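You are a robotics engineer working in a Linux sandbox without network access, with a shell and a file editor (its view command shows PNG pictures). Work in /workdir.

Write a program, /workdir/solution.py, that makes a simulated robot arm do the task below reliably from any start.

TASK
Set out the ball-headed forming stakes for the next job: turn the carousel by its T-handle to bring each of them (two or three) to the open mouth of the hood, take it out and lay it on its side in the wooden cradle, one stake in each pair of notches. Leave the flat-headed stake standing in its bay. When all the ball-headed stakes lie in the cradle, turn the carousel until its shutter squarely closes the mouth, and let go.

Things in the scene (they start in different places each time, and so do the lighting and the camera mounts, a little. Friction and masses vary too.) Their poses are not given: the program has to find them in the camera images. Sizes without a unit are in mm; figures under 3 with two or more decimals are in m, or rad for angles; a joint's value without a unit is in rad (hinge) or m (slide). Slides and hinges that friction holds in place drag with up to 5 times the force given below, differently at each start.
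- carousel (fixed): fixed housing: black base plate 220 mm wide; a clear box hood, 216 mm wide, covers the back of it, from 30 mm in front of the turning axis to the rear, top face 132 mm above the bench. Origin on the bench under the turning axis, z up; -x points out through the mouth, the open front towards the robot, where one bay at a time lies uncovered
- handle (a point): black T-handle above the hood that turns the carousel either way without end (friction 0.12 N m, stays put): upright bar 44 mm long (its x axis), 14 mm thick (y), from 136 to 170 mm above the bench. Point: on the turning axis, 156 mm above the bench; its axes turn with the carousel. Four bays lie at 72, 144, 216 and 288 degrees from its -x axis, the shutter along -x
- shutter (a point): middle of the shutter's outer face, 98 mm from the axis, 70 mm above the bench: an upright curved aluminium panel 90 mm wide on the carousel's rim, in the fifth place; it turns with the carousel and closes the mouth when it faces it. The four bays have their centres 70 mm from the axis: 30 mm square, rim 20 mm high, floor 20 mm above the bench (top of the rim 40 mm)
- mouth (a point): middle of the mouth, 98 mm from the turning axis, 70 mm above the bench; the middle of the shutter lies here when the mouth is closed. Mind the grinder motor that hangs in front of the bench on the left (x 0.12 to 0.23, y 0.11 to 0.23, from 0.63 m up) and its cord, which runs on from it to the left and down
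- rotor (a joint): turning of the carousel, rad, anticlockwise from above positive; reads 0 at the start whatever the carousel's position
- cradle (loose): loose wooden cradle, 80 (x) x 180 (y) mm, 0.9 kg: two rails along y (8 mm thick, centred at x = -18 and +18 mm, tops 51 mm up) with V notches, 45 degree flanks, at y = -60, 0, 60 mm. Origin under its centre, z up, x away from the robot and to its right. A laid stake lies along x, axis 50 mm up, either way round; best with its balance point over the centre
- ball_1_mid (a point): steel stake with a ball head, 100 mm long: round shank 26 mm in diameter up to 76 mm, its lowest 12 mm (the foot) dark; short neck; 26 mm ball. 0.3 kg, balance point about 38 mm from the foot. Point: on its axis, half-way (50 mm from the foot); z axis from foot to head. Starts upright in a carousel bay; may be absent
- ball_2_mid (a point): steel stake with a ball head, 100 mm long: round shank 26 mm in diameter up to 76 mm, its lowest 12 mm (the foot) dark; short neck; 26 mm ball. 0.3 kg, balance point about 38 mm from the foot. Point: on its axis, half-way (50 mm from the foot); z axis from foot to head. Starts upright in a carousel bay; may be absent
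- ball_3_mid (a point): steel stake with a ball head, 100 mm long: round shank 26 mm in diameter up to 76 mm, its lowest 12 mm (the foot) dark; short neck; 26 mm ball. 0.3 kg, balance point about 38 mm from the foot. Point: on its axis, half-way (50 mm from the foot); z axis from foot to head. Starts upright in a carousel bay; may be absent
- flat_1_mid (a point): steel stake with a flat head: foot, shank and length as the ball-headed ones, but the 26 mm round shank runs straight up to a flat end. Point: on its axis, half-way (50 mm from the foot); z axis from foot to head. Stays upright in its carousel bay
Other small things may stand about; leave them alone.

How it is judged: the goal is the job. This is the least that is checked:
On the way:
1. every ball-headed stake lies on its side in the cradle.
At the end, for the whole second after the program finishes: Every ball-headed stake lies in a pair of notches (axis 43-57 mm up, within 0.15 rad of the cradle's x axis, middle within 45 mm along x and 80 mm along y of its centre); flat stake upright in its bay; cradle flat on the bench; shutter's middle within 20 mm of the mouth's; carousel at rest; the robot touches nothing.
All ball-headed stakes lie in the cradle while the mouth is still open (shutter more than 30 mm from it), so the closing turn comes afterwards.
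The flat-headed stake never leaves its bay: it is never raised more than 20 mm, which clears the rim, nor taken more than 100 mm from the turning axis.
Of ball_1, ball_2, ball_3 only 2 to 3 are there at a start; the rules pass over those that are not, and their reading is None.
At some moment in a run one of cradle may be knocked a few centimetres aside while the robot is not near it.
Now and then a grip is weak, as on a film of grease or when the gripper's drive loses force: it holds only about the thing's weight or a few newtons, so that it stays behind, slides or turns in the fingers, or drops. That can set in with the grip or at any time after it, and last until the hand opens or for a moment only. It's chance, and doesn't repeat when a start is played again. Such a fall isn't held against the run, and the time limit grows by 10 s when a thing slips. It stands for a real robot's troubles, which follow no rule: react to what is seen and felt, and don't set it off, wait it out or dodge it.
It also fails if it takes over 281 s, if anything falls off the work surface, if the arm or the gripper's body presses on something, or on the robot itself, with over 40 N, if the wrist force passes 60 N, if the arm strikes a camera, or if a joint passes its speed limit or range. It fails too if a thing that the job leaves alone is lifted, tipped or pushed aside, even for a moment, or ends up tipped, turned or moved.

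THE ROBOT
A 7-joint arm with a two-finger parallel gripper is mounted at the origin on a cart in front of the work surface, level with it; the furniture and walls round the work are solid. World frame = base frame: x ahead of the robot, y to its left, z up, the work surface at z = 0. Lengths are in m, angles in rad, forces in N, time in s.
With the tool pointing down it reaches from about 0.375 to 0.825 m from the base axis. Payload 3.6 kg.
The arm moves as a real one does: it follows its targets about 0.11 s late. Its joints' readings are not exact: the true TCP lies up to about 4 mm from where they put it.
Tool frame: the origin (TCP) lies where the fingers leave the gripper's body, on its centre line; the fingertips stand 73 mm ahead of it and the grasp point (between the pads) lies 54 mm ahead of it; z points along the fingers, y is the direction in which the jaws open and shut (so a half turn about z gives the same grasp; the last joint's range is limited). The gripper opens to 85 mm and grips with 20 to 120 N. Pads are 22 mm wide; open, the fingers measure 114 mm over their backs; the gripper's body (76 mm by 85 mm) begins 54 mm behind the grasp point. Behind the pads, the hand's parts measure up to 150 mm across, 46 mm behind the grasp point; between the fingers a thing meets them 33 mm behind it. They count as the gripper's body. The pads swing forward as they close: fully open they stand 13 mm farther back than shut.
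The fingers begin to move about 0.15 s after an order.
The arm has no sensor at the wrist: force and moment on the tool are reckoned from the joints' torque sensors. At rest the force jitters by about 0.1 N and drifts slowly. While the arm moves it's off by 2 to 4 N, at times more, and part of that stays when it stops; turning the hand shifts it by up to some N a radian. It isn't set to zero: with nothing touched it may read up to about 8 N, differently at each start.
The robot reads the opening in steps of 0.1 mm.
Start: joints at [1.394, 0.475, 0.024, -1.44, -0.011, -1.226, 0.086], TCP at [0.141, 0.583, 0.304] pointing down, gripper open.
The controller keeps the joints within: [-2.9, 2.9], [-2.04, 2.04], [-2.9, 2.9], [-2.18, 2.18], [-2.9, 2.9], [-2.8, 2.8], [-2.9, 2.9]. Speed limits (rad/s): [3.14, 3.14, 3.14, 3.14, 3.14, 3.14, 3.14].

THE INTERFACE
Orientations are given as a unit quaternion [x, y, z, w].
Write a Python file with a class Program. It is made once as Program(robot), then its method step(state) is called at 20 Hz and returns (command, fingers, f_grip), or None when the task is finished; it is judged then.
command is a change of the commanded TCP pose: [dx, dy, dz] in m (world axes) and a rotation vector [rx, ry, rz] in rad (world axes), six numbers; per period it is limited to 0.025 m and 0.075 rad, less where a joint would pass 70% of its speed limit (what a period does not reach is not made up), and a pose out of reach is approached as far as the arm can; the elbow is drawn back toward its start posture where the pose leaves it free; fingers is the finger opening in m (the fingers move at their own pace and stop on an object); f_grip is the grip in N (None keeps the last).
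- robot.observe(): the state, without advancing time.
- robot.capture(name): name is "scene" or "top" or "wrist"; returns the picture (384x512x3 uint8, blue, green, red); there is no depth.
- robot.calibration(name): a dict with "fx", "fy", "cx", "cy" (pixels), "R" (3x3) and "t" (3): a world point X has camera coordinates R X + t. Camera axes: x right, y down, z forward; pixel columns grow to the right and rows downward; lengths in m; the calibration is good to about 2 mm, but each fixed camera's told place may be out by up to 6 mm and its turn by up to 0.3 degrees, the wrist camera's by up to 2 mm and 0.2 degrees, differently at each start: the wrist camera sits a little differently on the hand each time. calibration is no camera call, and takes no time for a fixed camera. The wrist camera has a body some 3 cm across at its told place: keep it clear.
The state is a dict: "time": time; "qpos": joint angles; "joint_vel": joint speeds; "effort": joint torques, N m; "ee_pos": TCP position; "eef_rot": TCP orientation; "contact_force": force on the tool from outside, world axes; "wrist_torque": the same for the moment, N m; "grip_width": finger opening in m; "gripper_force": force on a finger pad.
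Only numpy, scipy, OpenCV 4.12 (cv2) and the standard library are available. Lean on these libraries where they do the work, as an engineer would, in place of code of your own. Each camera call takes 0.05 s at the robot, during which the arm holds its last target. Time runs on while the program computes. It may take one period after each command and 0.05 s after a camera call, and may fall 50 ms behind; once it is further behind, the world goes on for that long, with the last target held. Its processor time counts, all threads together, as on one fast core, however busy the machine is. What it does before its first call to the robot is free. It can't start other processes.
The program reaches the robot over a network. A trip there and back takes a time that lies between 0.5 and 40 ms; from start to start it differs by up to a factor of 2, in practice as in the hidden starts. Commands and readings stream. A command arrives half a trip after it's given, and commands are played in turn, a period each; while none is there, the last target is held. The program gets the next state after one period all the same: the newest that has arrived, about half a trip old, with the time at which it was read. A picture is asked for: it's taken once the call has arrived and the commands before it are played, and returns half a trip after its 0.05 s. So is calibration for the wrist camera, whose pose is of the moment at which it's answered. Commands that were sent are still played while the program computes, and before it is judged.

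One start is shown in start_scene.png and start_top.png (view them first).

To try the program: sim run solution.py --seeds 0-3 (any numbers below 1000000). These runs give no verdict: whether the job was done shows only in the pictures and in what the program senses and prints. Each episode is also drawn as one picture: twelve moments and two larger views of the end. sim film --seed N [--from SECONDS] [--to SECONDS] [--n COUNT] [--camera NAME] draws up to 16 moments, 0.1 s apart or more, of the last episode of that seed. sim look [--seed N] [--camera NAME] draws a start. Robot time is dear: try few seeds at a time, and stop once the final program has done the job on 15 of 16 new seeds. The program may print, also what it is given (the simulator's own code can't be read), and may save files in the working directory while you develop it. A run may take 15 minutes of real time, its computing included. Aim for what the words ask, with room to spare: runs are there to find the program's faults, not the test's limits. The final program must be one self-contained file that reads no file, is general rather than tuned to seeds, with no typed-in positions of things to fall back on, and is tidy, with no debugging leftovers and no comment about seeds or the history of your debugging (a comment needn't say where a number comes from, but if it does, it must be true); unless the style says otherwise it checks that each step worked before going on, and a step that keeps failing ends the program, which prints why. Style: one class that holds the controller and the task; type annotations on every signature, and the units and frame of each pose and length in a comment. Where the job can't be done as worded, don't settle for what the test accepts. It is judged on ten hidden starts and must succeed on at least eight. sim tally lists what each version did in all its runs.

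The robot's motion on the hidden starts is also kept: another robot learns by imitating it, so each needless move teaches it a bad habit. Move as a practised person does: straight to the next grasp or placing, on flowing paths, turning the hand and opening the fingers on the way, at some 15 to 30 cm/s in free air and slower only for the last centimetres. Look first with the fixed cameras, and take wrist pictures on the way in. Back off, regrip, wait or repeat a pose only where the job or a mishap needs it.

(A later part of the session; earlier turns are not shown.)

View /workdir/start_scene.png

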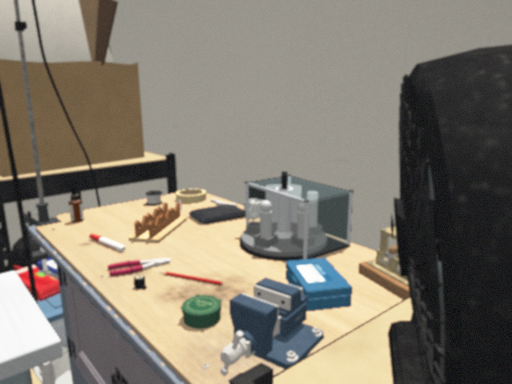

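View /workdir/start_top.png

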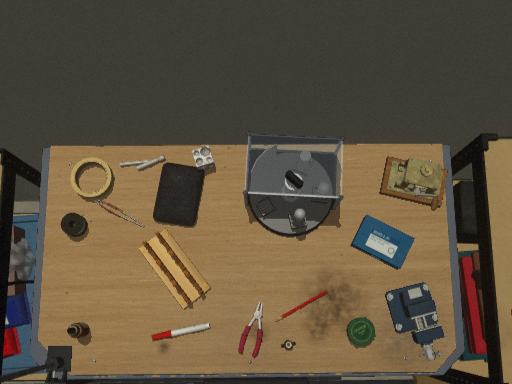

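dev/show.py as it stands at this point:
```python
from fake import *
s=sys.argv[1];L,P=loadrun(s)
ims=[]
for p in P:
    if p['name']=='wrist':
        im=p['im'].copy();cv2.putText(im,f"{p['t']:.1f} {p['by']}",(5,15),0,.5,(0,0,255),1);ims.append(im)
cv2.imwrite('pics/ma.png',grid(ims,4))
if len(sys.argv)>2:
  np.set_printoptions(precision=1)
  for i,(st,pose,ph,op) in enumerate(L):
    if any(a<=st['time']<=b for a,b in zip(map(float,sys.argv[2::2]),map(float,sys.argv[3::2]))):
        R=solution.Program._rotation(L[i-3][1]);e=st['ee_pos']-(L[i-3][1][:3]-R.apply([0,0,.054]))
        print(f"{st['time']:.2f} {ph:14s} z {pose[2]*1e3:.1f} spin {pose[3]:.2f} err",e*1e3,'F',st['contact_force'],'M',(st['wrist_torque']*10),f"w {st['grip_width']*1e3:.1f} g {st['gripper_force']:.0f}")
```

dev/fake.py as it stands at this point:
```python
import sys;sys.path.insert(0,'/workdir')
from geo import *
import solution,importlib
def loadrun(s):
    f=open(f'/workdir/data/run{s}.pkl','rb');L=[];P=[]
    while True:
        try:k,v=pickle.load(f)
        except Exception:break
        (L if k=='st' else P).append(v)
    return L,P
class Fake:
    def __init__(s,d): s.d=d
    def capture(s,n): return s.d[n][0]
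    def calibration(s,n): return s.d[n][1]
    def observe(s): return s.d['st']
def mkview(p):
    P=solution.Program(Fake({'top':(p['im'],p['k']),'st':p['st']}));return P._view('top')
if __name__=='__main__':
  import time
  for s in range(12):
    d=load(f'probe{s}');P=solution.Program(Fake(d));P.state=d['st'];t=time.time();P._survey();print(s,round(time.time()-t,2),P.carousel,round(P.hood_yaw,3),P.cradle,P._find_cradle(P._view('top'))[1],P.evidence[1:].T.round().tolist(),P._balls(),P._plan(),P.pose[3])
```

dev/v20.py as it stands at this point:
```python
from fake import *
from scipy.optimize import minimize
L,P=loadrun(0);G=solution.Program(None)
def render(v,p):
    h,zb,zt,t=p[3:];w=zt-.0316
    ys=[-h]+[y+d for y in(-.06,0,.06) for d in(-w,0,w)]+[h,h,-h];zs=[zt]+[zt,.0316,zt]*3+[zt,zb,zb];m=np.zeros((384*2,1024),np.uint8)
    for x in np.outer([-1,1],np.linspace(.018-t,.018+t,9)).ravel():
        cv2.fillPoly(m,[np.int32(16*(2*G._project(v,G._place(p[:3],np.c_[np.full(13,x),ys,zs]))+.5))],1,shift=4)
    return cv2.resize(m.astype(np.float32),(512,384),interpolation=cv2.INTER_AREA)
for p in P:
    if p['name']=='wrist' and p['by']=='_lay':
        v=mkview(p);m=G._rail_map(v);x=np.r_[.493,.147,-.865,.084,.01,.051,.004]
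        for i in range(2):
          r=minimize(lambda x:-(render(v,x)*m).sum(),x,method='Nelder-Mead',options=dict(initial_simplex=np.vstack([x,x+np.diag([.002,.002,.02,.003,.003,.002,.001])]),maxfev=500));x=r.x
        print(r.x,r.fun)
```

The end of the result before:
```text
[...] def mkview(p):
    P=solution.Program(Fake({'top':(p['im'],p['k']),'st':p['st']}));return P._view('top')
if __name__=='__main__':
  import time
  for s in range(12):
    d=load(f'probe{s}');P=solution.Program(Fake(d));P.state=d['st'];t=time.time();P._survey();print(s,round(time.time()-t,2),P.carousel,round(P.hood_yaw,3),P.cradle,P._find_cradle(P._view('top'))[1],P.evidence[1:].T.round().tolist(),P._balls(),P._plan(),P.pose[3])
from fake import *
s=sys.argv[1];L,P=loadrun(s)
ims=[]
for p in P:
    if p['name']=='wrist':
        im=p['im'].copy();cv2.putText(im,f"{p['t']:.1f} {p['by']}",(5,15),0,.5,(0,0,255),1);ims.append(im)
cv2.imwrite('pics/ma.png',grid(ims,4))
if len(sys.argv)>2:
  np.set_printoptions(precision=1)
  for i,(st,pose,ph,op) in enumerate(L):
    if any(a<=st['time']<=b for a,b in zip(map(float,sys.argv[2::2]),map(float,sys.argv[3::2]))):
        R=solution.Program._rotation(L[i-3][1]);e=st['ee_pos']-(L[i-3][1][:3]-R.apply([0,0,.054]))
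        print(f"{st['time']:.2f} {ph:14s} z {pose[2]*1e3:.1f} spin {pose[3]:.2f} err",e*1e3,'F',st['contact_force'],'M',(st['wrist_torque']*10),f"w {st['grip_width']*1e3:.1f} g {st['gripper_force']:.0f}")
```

View /workdir/pics/film_22_1.png

```bash
cd /workdir && cat dev/rename.py dev/geo.py | head -80; export OMP_NUM_THREADS=1; python3 dev/show.py 1; sim tally
```

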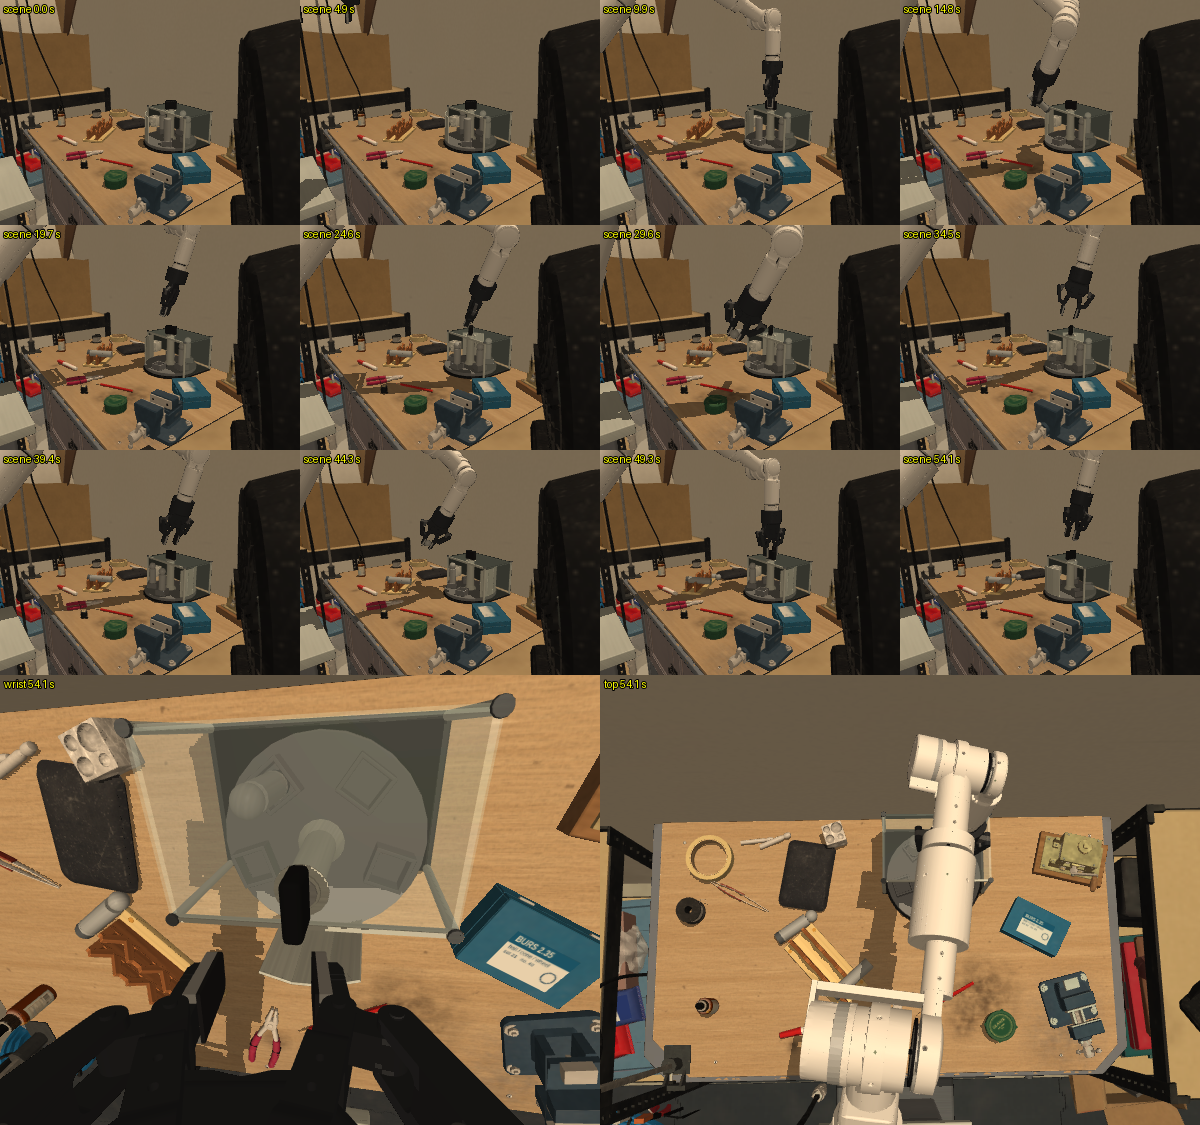

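```text
import sys,re,os
seed=None
for l in sys.stdin:
    print(l,end='')
    m=re.match(r'seed (\d+)',l)
    if m: seed=m.group(1)
    m=re.search(r'(/workdir/data/([a-z]+)_\d{15,}\.pkl)',l)
    if m and os.path.exists(m.group(1)): os.rename(m.group(1),f'/workdir/data/{m.group(2)}{seed}.pkl')
import pickle,cv2,numpy as np
from scipy.spatial.transform import Rotation as Ro
np.set_printoptions(precision=4,suppress=True,linewidth=160)
def proj(k,X):
    X=np.atleast_2d(X)@k['R'].T+k['t']; return np.c_[k['fx']*X[:,0]/X[:,2]+k['cx'],k['fy']*X[:,1]/X[:,2]+k['cy']]
def ray(k,p):
    d=k['R'].T@np.array([(p[0]-k['cx'])/k['fx'],(p[1]-k['cy'])/k['fy'],1]); return -k['R'].T@k['t'],d/np.linalg.norm(d)
def onz(k,p,z):
    o,d=ray(k,p); return o+d*(z-o[2])/d[2]
def tri(*obs):
    A=np.zeros((3,3));b=np.zeros(3)
    for k,p in obs:
        o,d=ray(k,p);M=np.eye(3)-np.outer(d,d);A+=M;b+=M@o
    X=np.linalg.solve(A,b); return X,[np.linalg.norm(proj(k,X)[0]-p).round(1) for k,p in obs]
def ortho(im,k,c,z,half,res):
    n=int(2*half/res); u,v=np.meshgrid(np.arange(n),np.arange(n))
    X=np.c_[c[0]+half-v.ravel()*res,c[1]+half-u.ravel()*res,np.full(n*n,z)]
    p=proj(k,X).astype(np.float32).reshape(n,n,2)
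    return cv2.remap(im,p,None,cv2.INTER_CUBIC)
def load(n): return pickle.load(open(f'/workdir/data/{n}.pkl','rb'))
def grid(ims,n):
    ims=list(ims)
    while len(ims)%n: ims.append(np.zeros_like(ims[0]))
    return np.vstack([np.hstack(ims[j:j+n]) for j in range(0,len(ims),n)])
SG=np.array([1,1,1,-1,1,-1,1]);AX=[2,1,2,1,2,1,2]
OFF=np.array([[0,0,0.2478],[0,0.0709,0],[0,0,0.4887],[0,-0.0607,0],[0,0,0.396],[0,-0.0279,0],[0,-0.0279,0],[0,0,0.2439]])
Q0=np.array([1.394, 0.475, 0.024, -1.44, -0.011, -1.226, 0.086])
LIM=np.array([2.9,2.04,2.9,2.18,2.9,2.8,2.9])
def rot(ax,a):
    c,s=np.cos(a),np.sin(a)
    return np.array([[c,-s,0],[s,c,0],[0,0,1]]) if ax==2 else np.array([[c,0,s],[0,1,0],[-s,0,c]])
def fk(q):
    R=np.eye(3);p=OFF[0].copy();ps=[np.zeros(3),p];ax=[];o=[]
    for i in range(7):
        ax.append(R[:,AX[i]]*SG[i]);o.append(p)
        R=R@rot(AX[i],q[i]*SG[i]);p=p+R@OFF[i+1];ps.append(p)
    ax=np.array(ax);J=np.vstack([np.cross(ax,p-np.array(o)).T,ax.T])
    return p,R@rot(2,np.pi),J,np.array(ps)
version 1, dev/probe.py: 1 runs, on seeds 0; peak wrist force 0 N, highest fall 0 mm, largest shift of a thing to be left alone 0 mm
version 2, dev/probe.py: 12 runs, on seeds 0-11; peak wrist force 0 N, highest fall 0 mm, largest shift of a thing to be left alone 0 mm
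version 3, dev/probe2.py: 1 runs, on seeds 0; peak wrist force 1 N, highest fall 0 mm, largest shift of a thing to be left alone 0 mm
version 4, dev/probe3.py: 1 runs, on seeds 0; peak wrist force 4 N, highest fall 0 mm, largest shift of a thing to be left alone 0 mm
version 5, dev/p4.py: 1 runs, on seeds 0; peak wrist force 2 N, highest fall 0 mm, largest shift of a thing to be left alone 0 mm
version 6, dev/p5.py: 1 runs, on seeds 0; peak wrist force 2 N, highest fall 0 mm, largest shift of a thing to be left alone 0 mm
version 7, dev/run.py: 1 runs, on seeds 0; peak wrist force 27 N, highest fall 0 mm, largest shift of a thing to be left alone 0 mm
version 8, dev/run.py: 4 runs, on seeds 1-4; peak wrist force 24 N, highest fall 867 mm, largest shift of a thing to be left alone 0 mm
The program as it stands hasn't run.
```

View /workdir/pics/ma.png

View /workdir/pics/film_22_2.png

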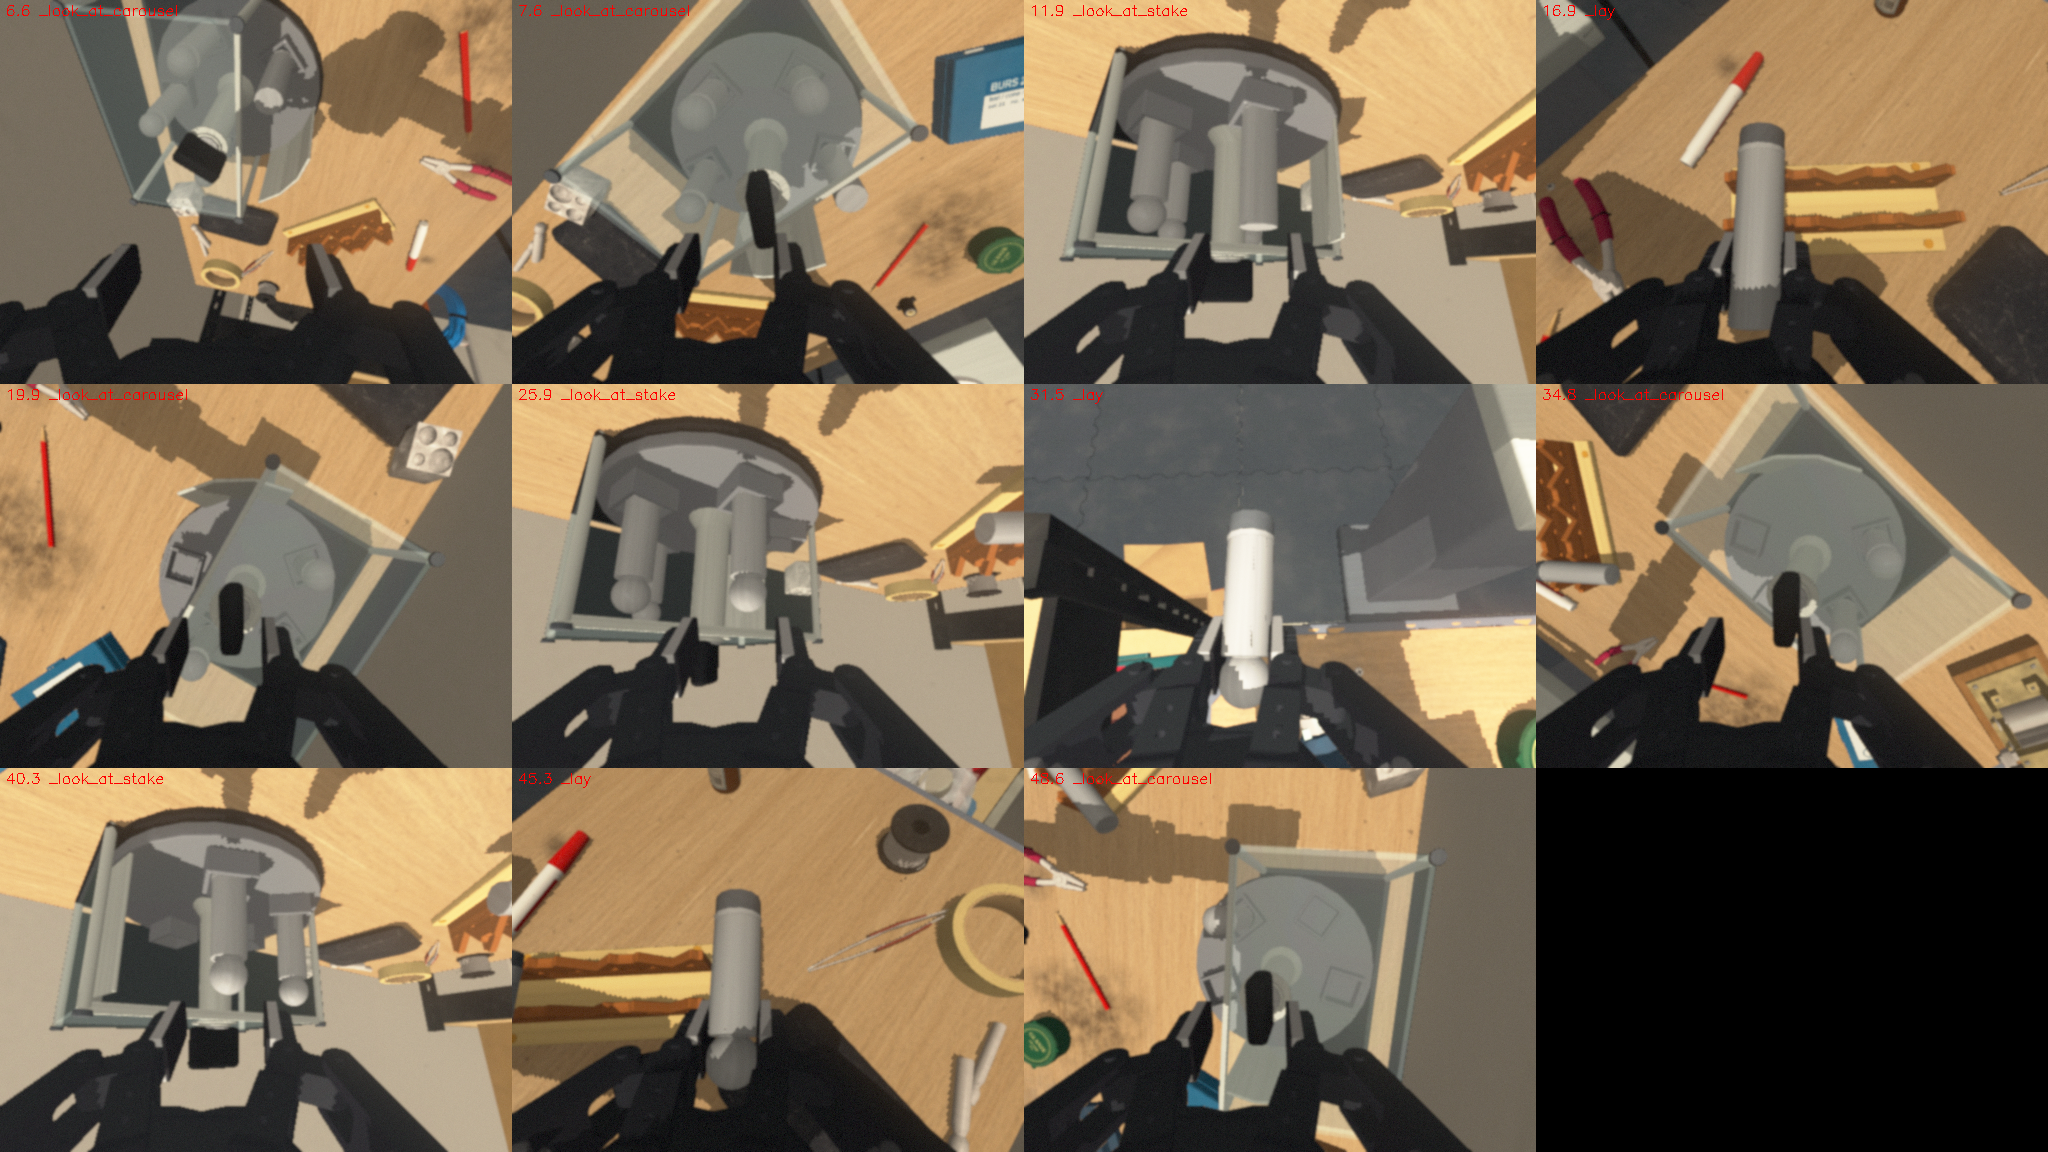

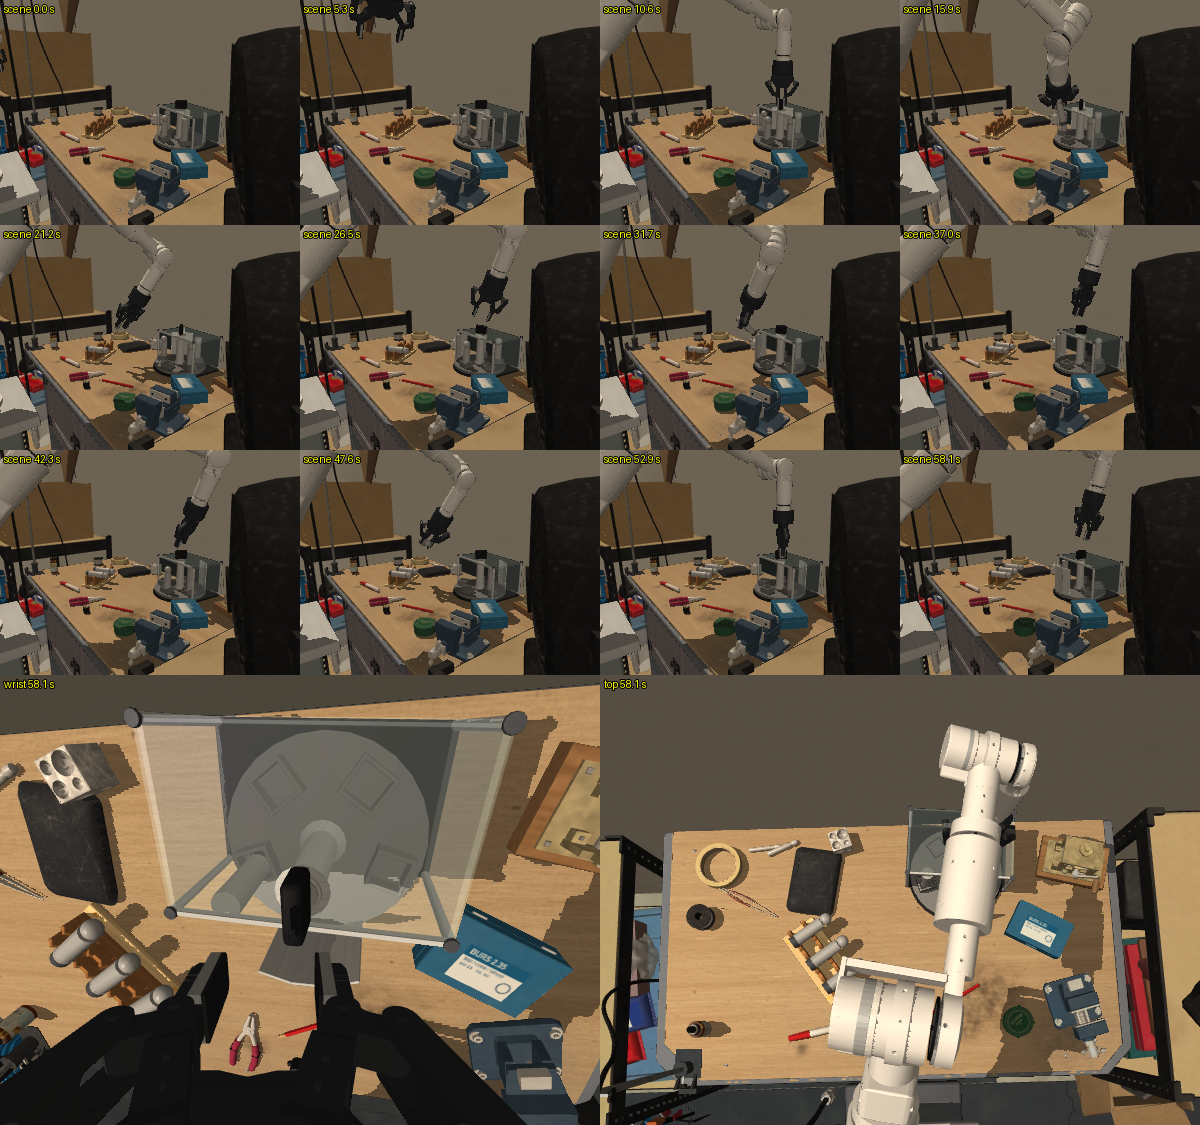

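View /workdir/pics/film_22_3.png

View /workdir/pics/film_22_4.png

```bash
cd /workdir && export OMP_NUM_THREADS=1; cat > dev/v20.py <<'E'
from fake import *
ims=[]
for s in range(5):
    L,P=loadrun(s)
    for p in P:
        if p['name']=='top' and p['by']=='_lay':
            im=p['im'].copy();cv2.putText(im,f"s{s} {p['t']:.1f}",(5,15),0,.5,(0,0,255),1);ims.append(im)
cv2.imwrite('pics/ma.png',grid(ims,4))
E
python3 dev/v20.py
```

View /workdir/pics/ma.png

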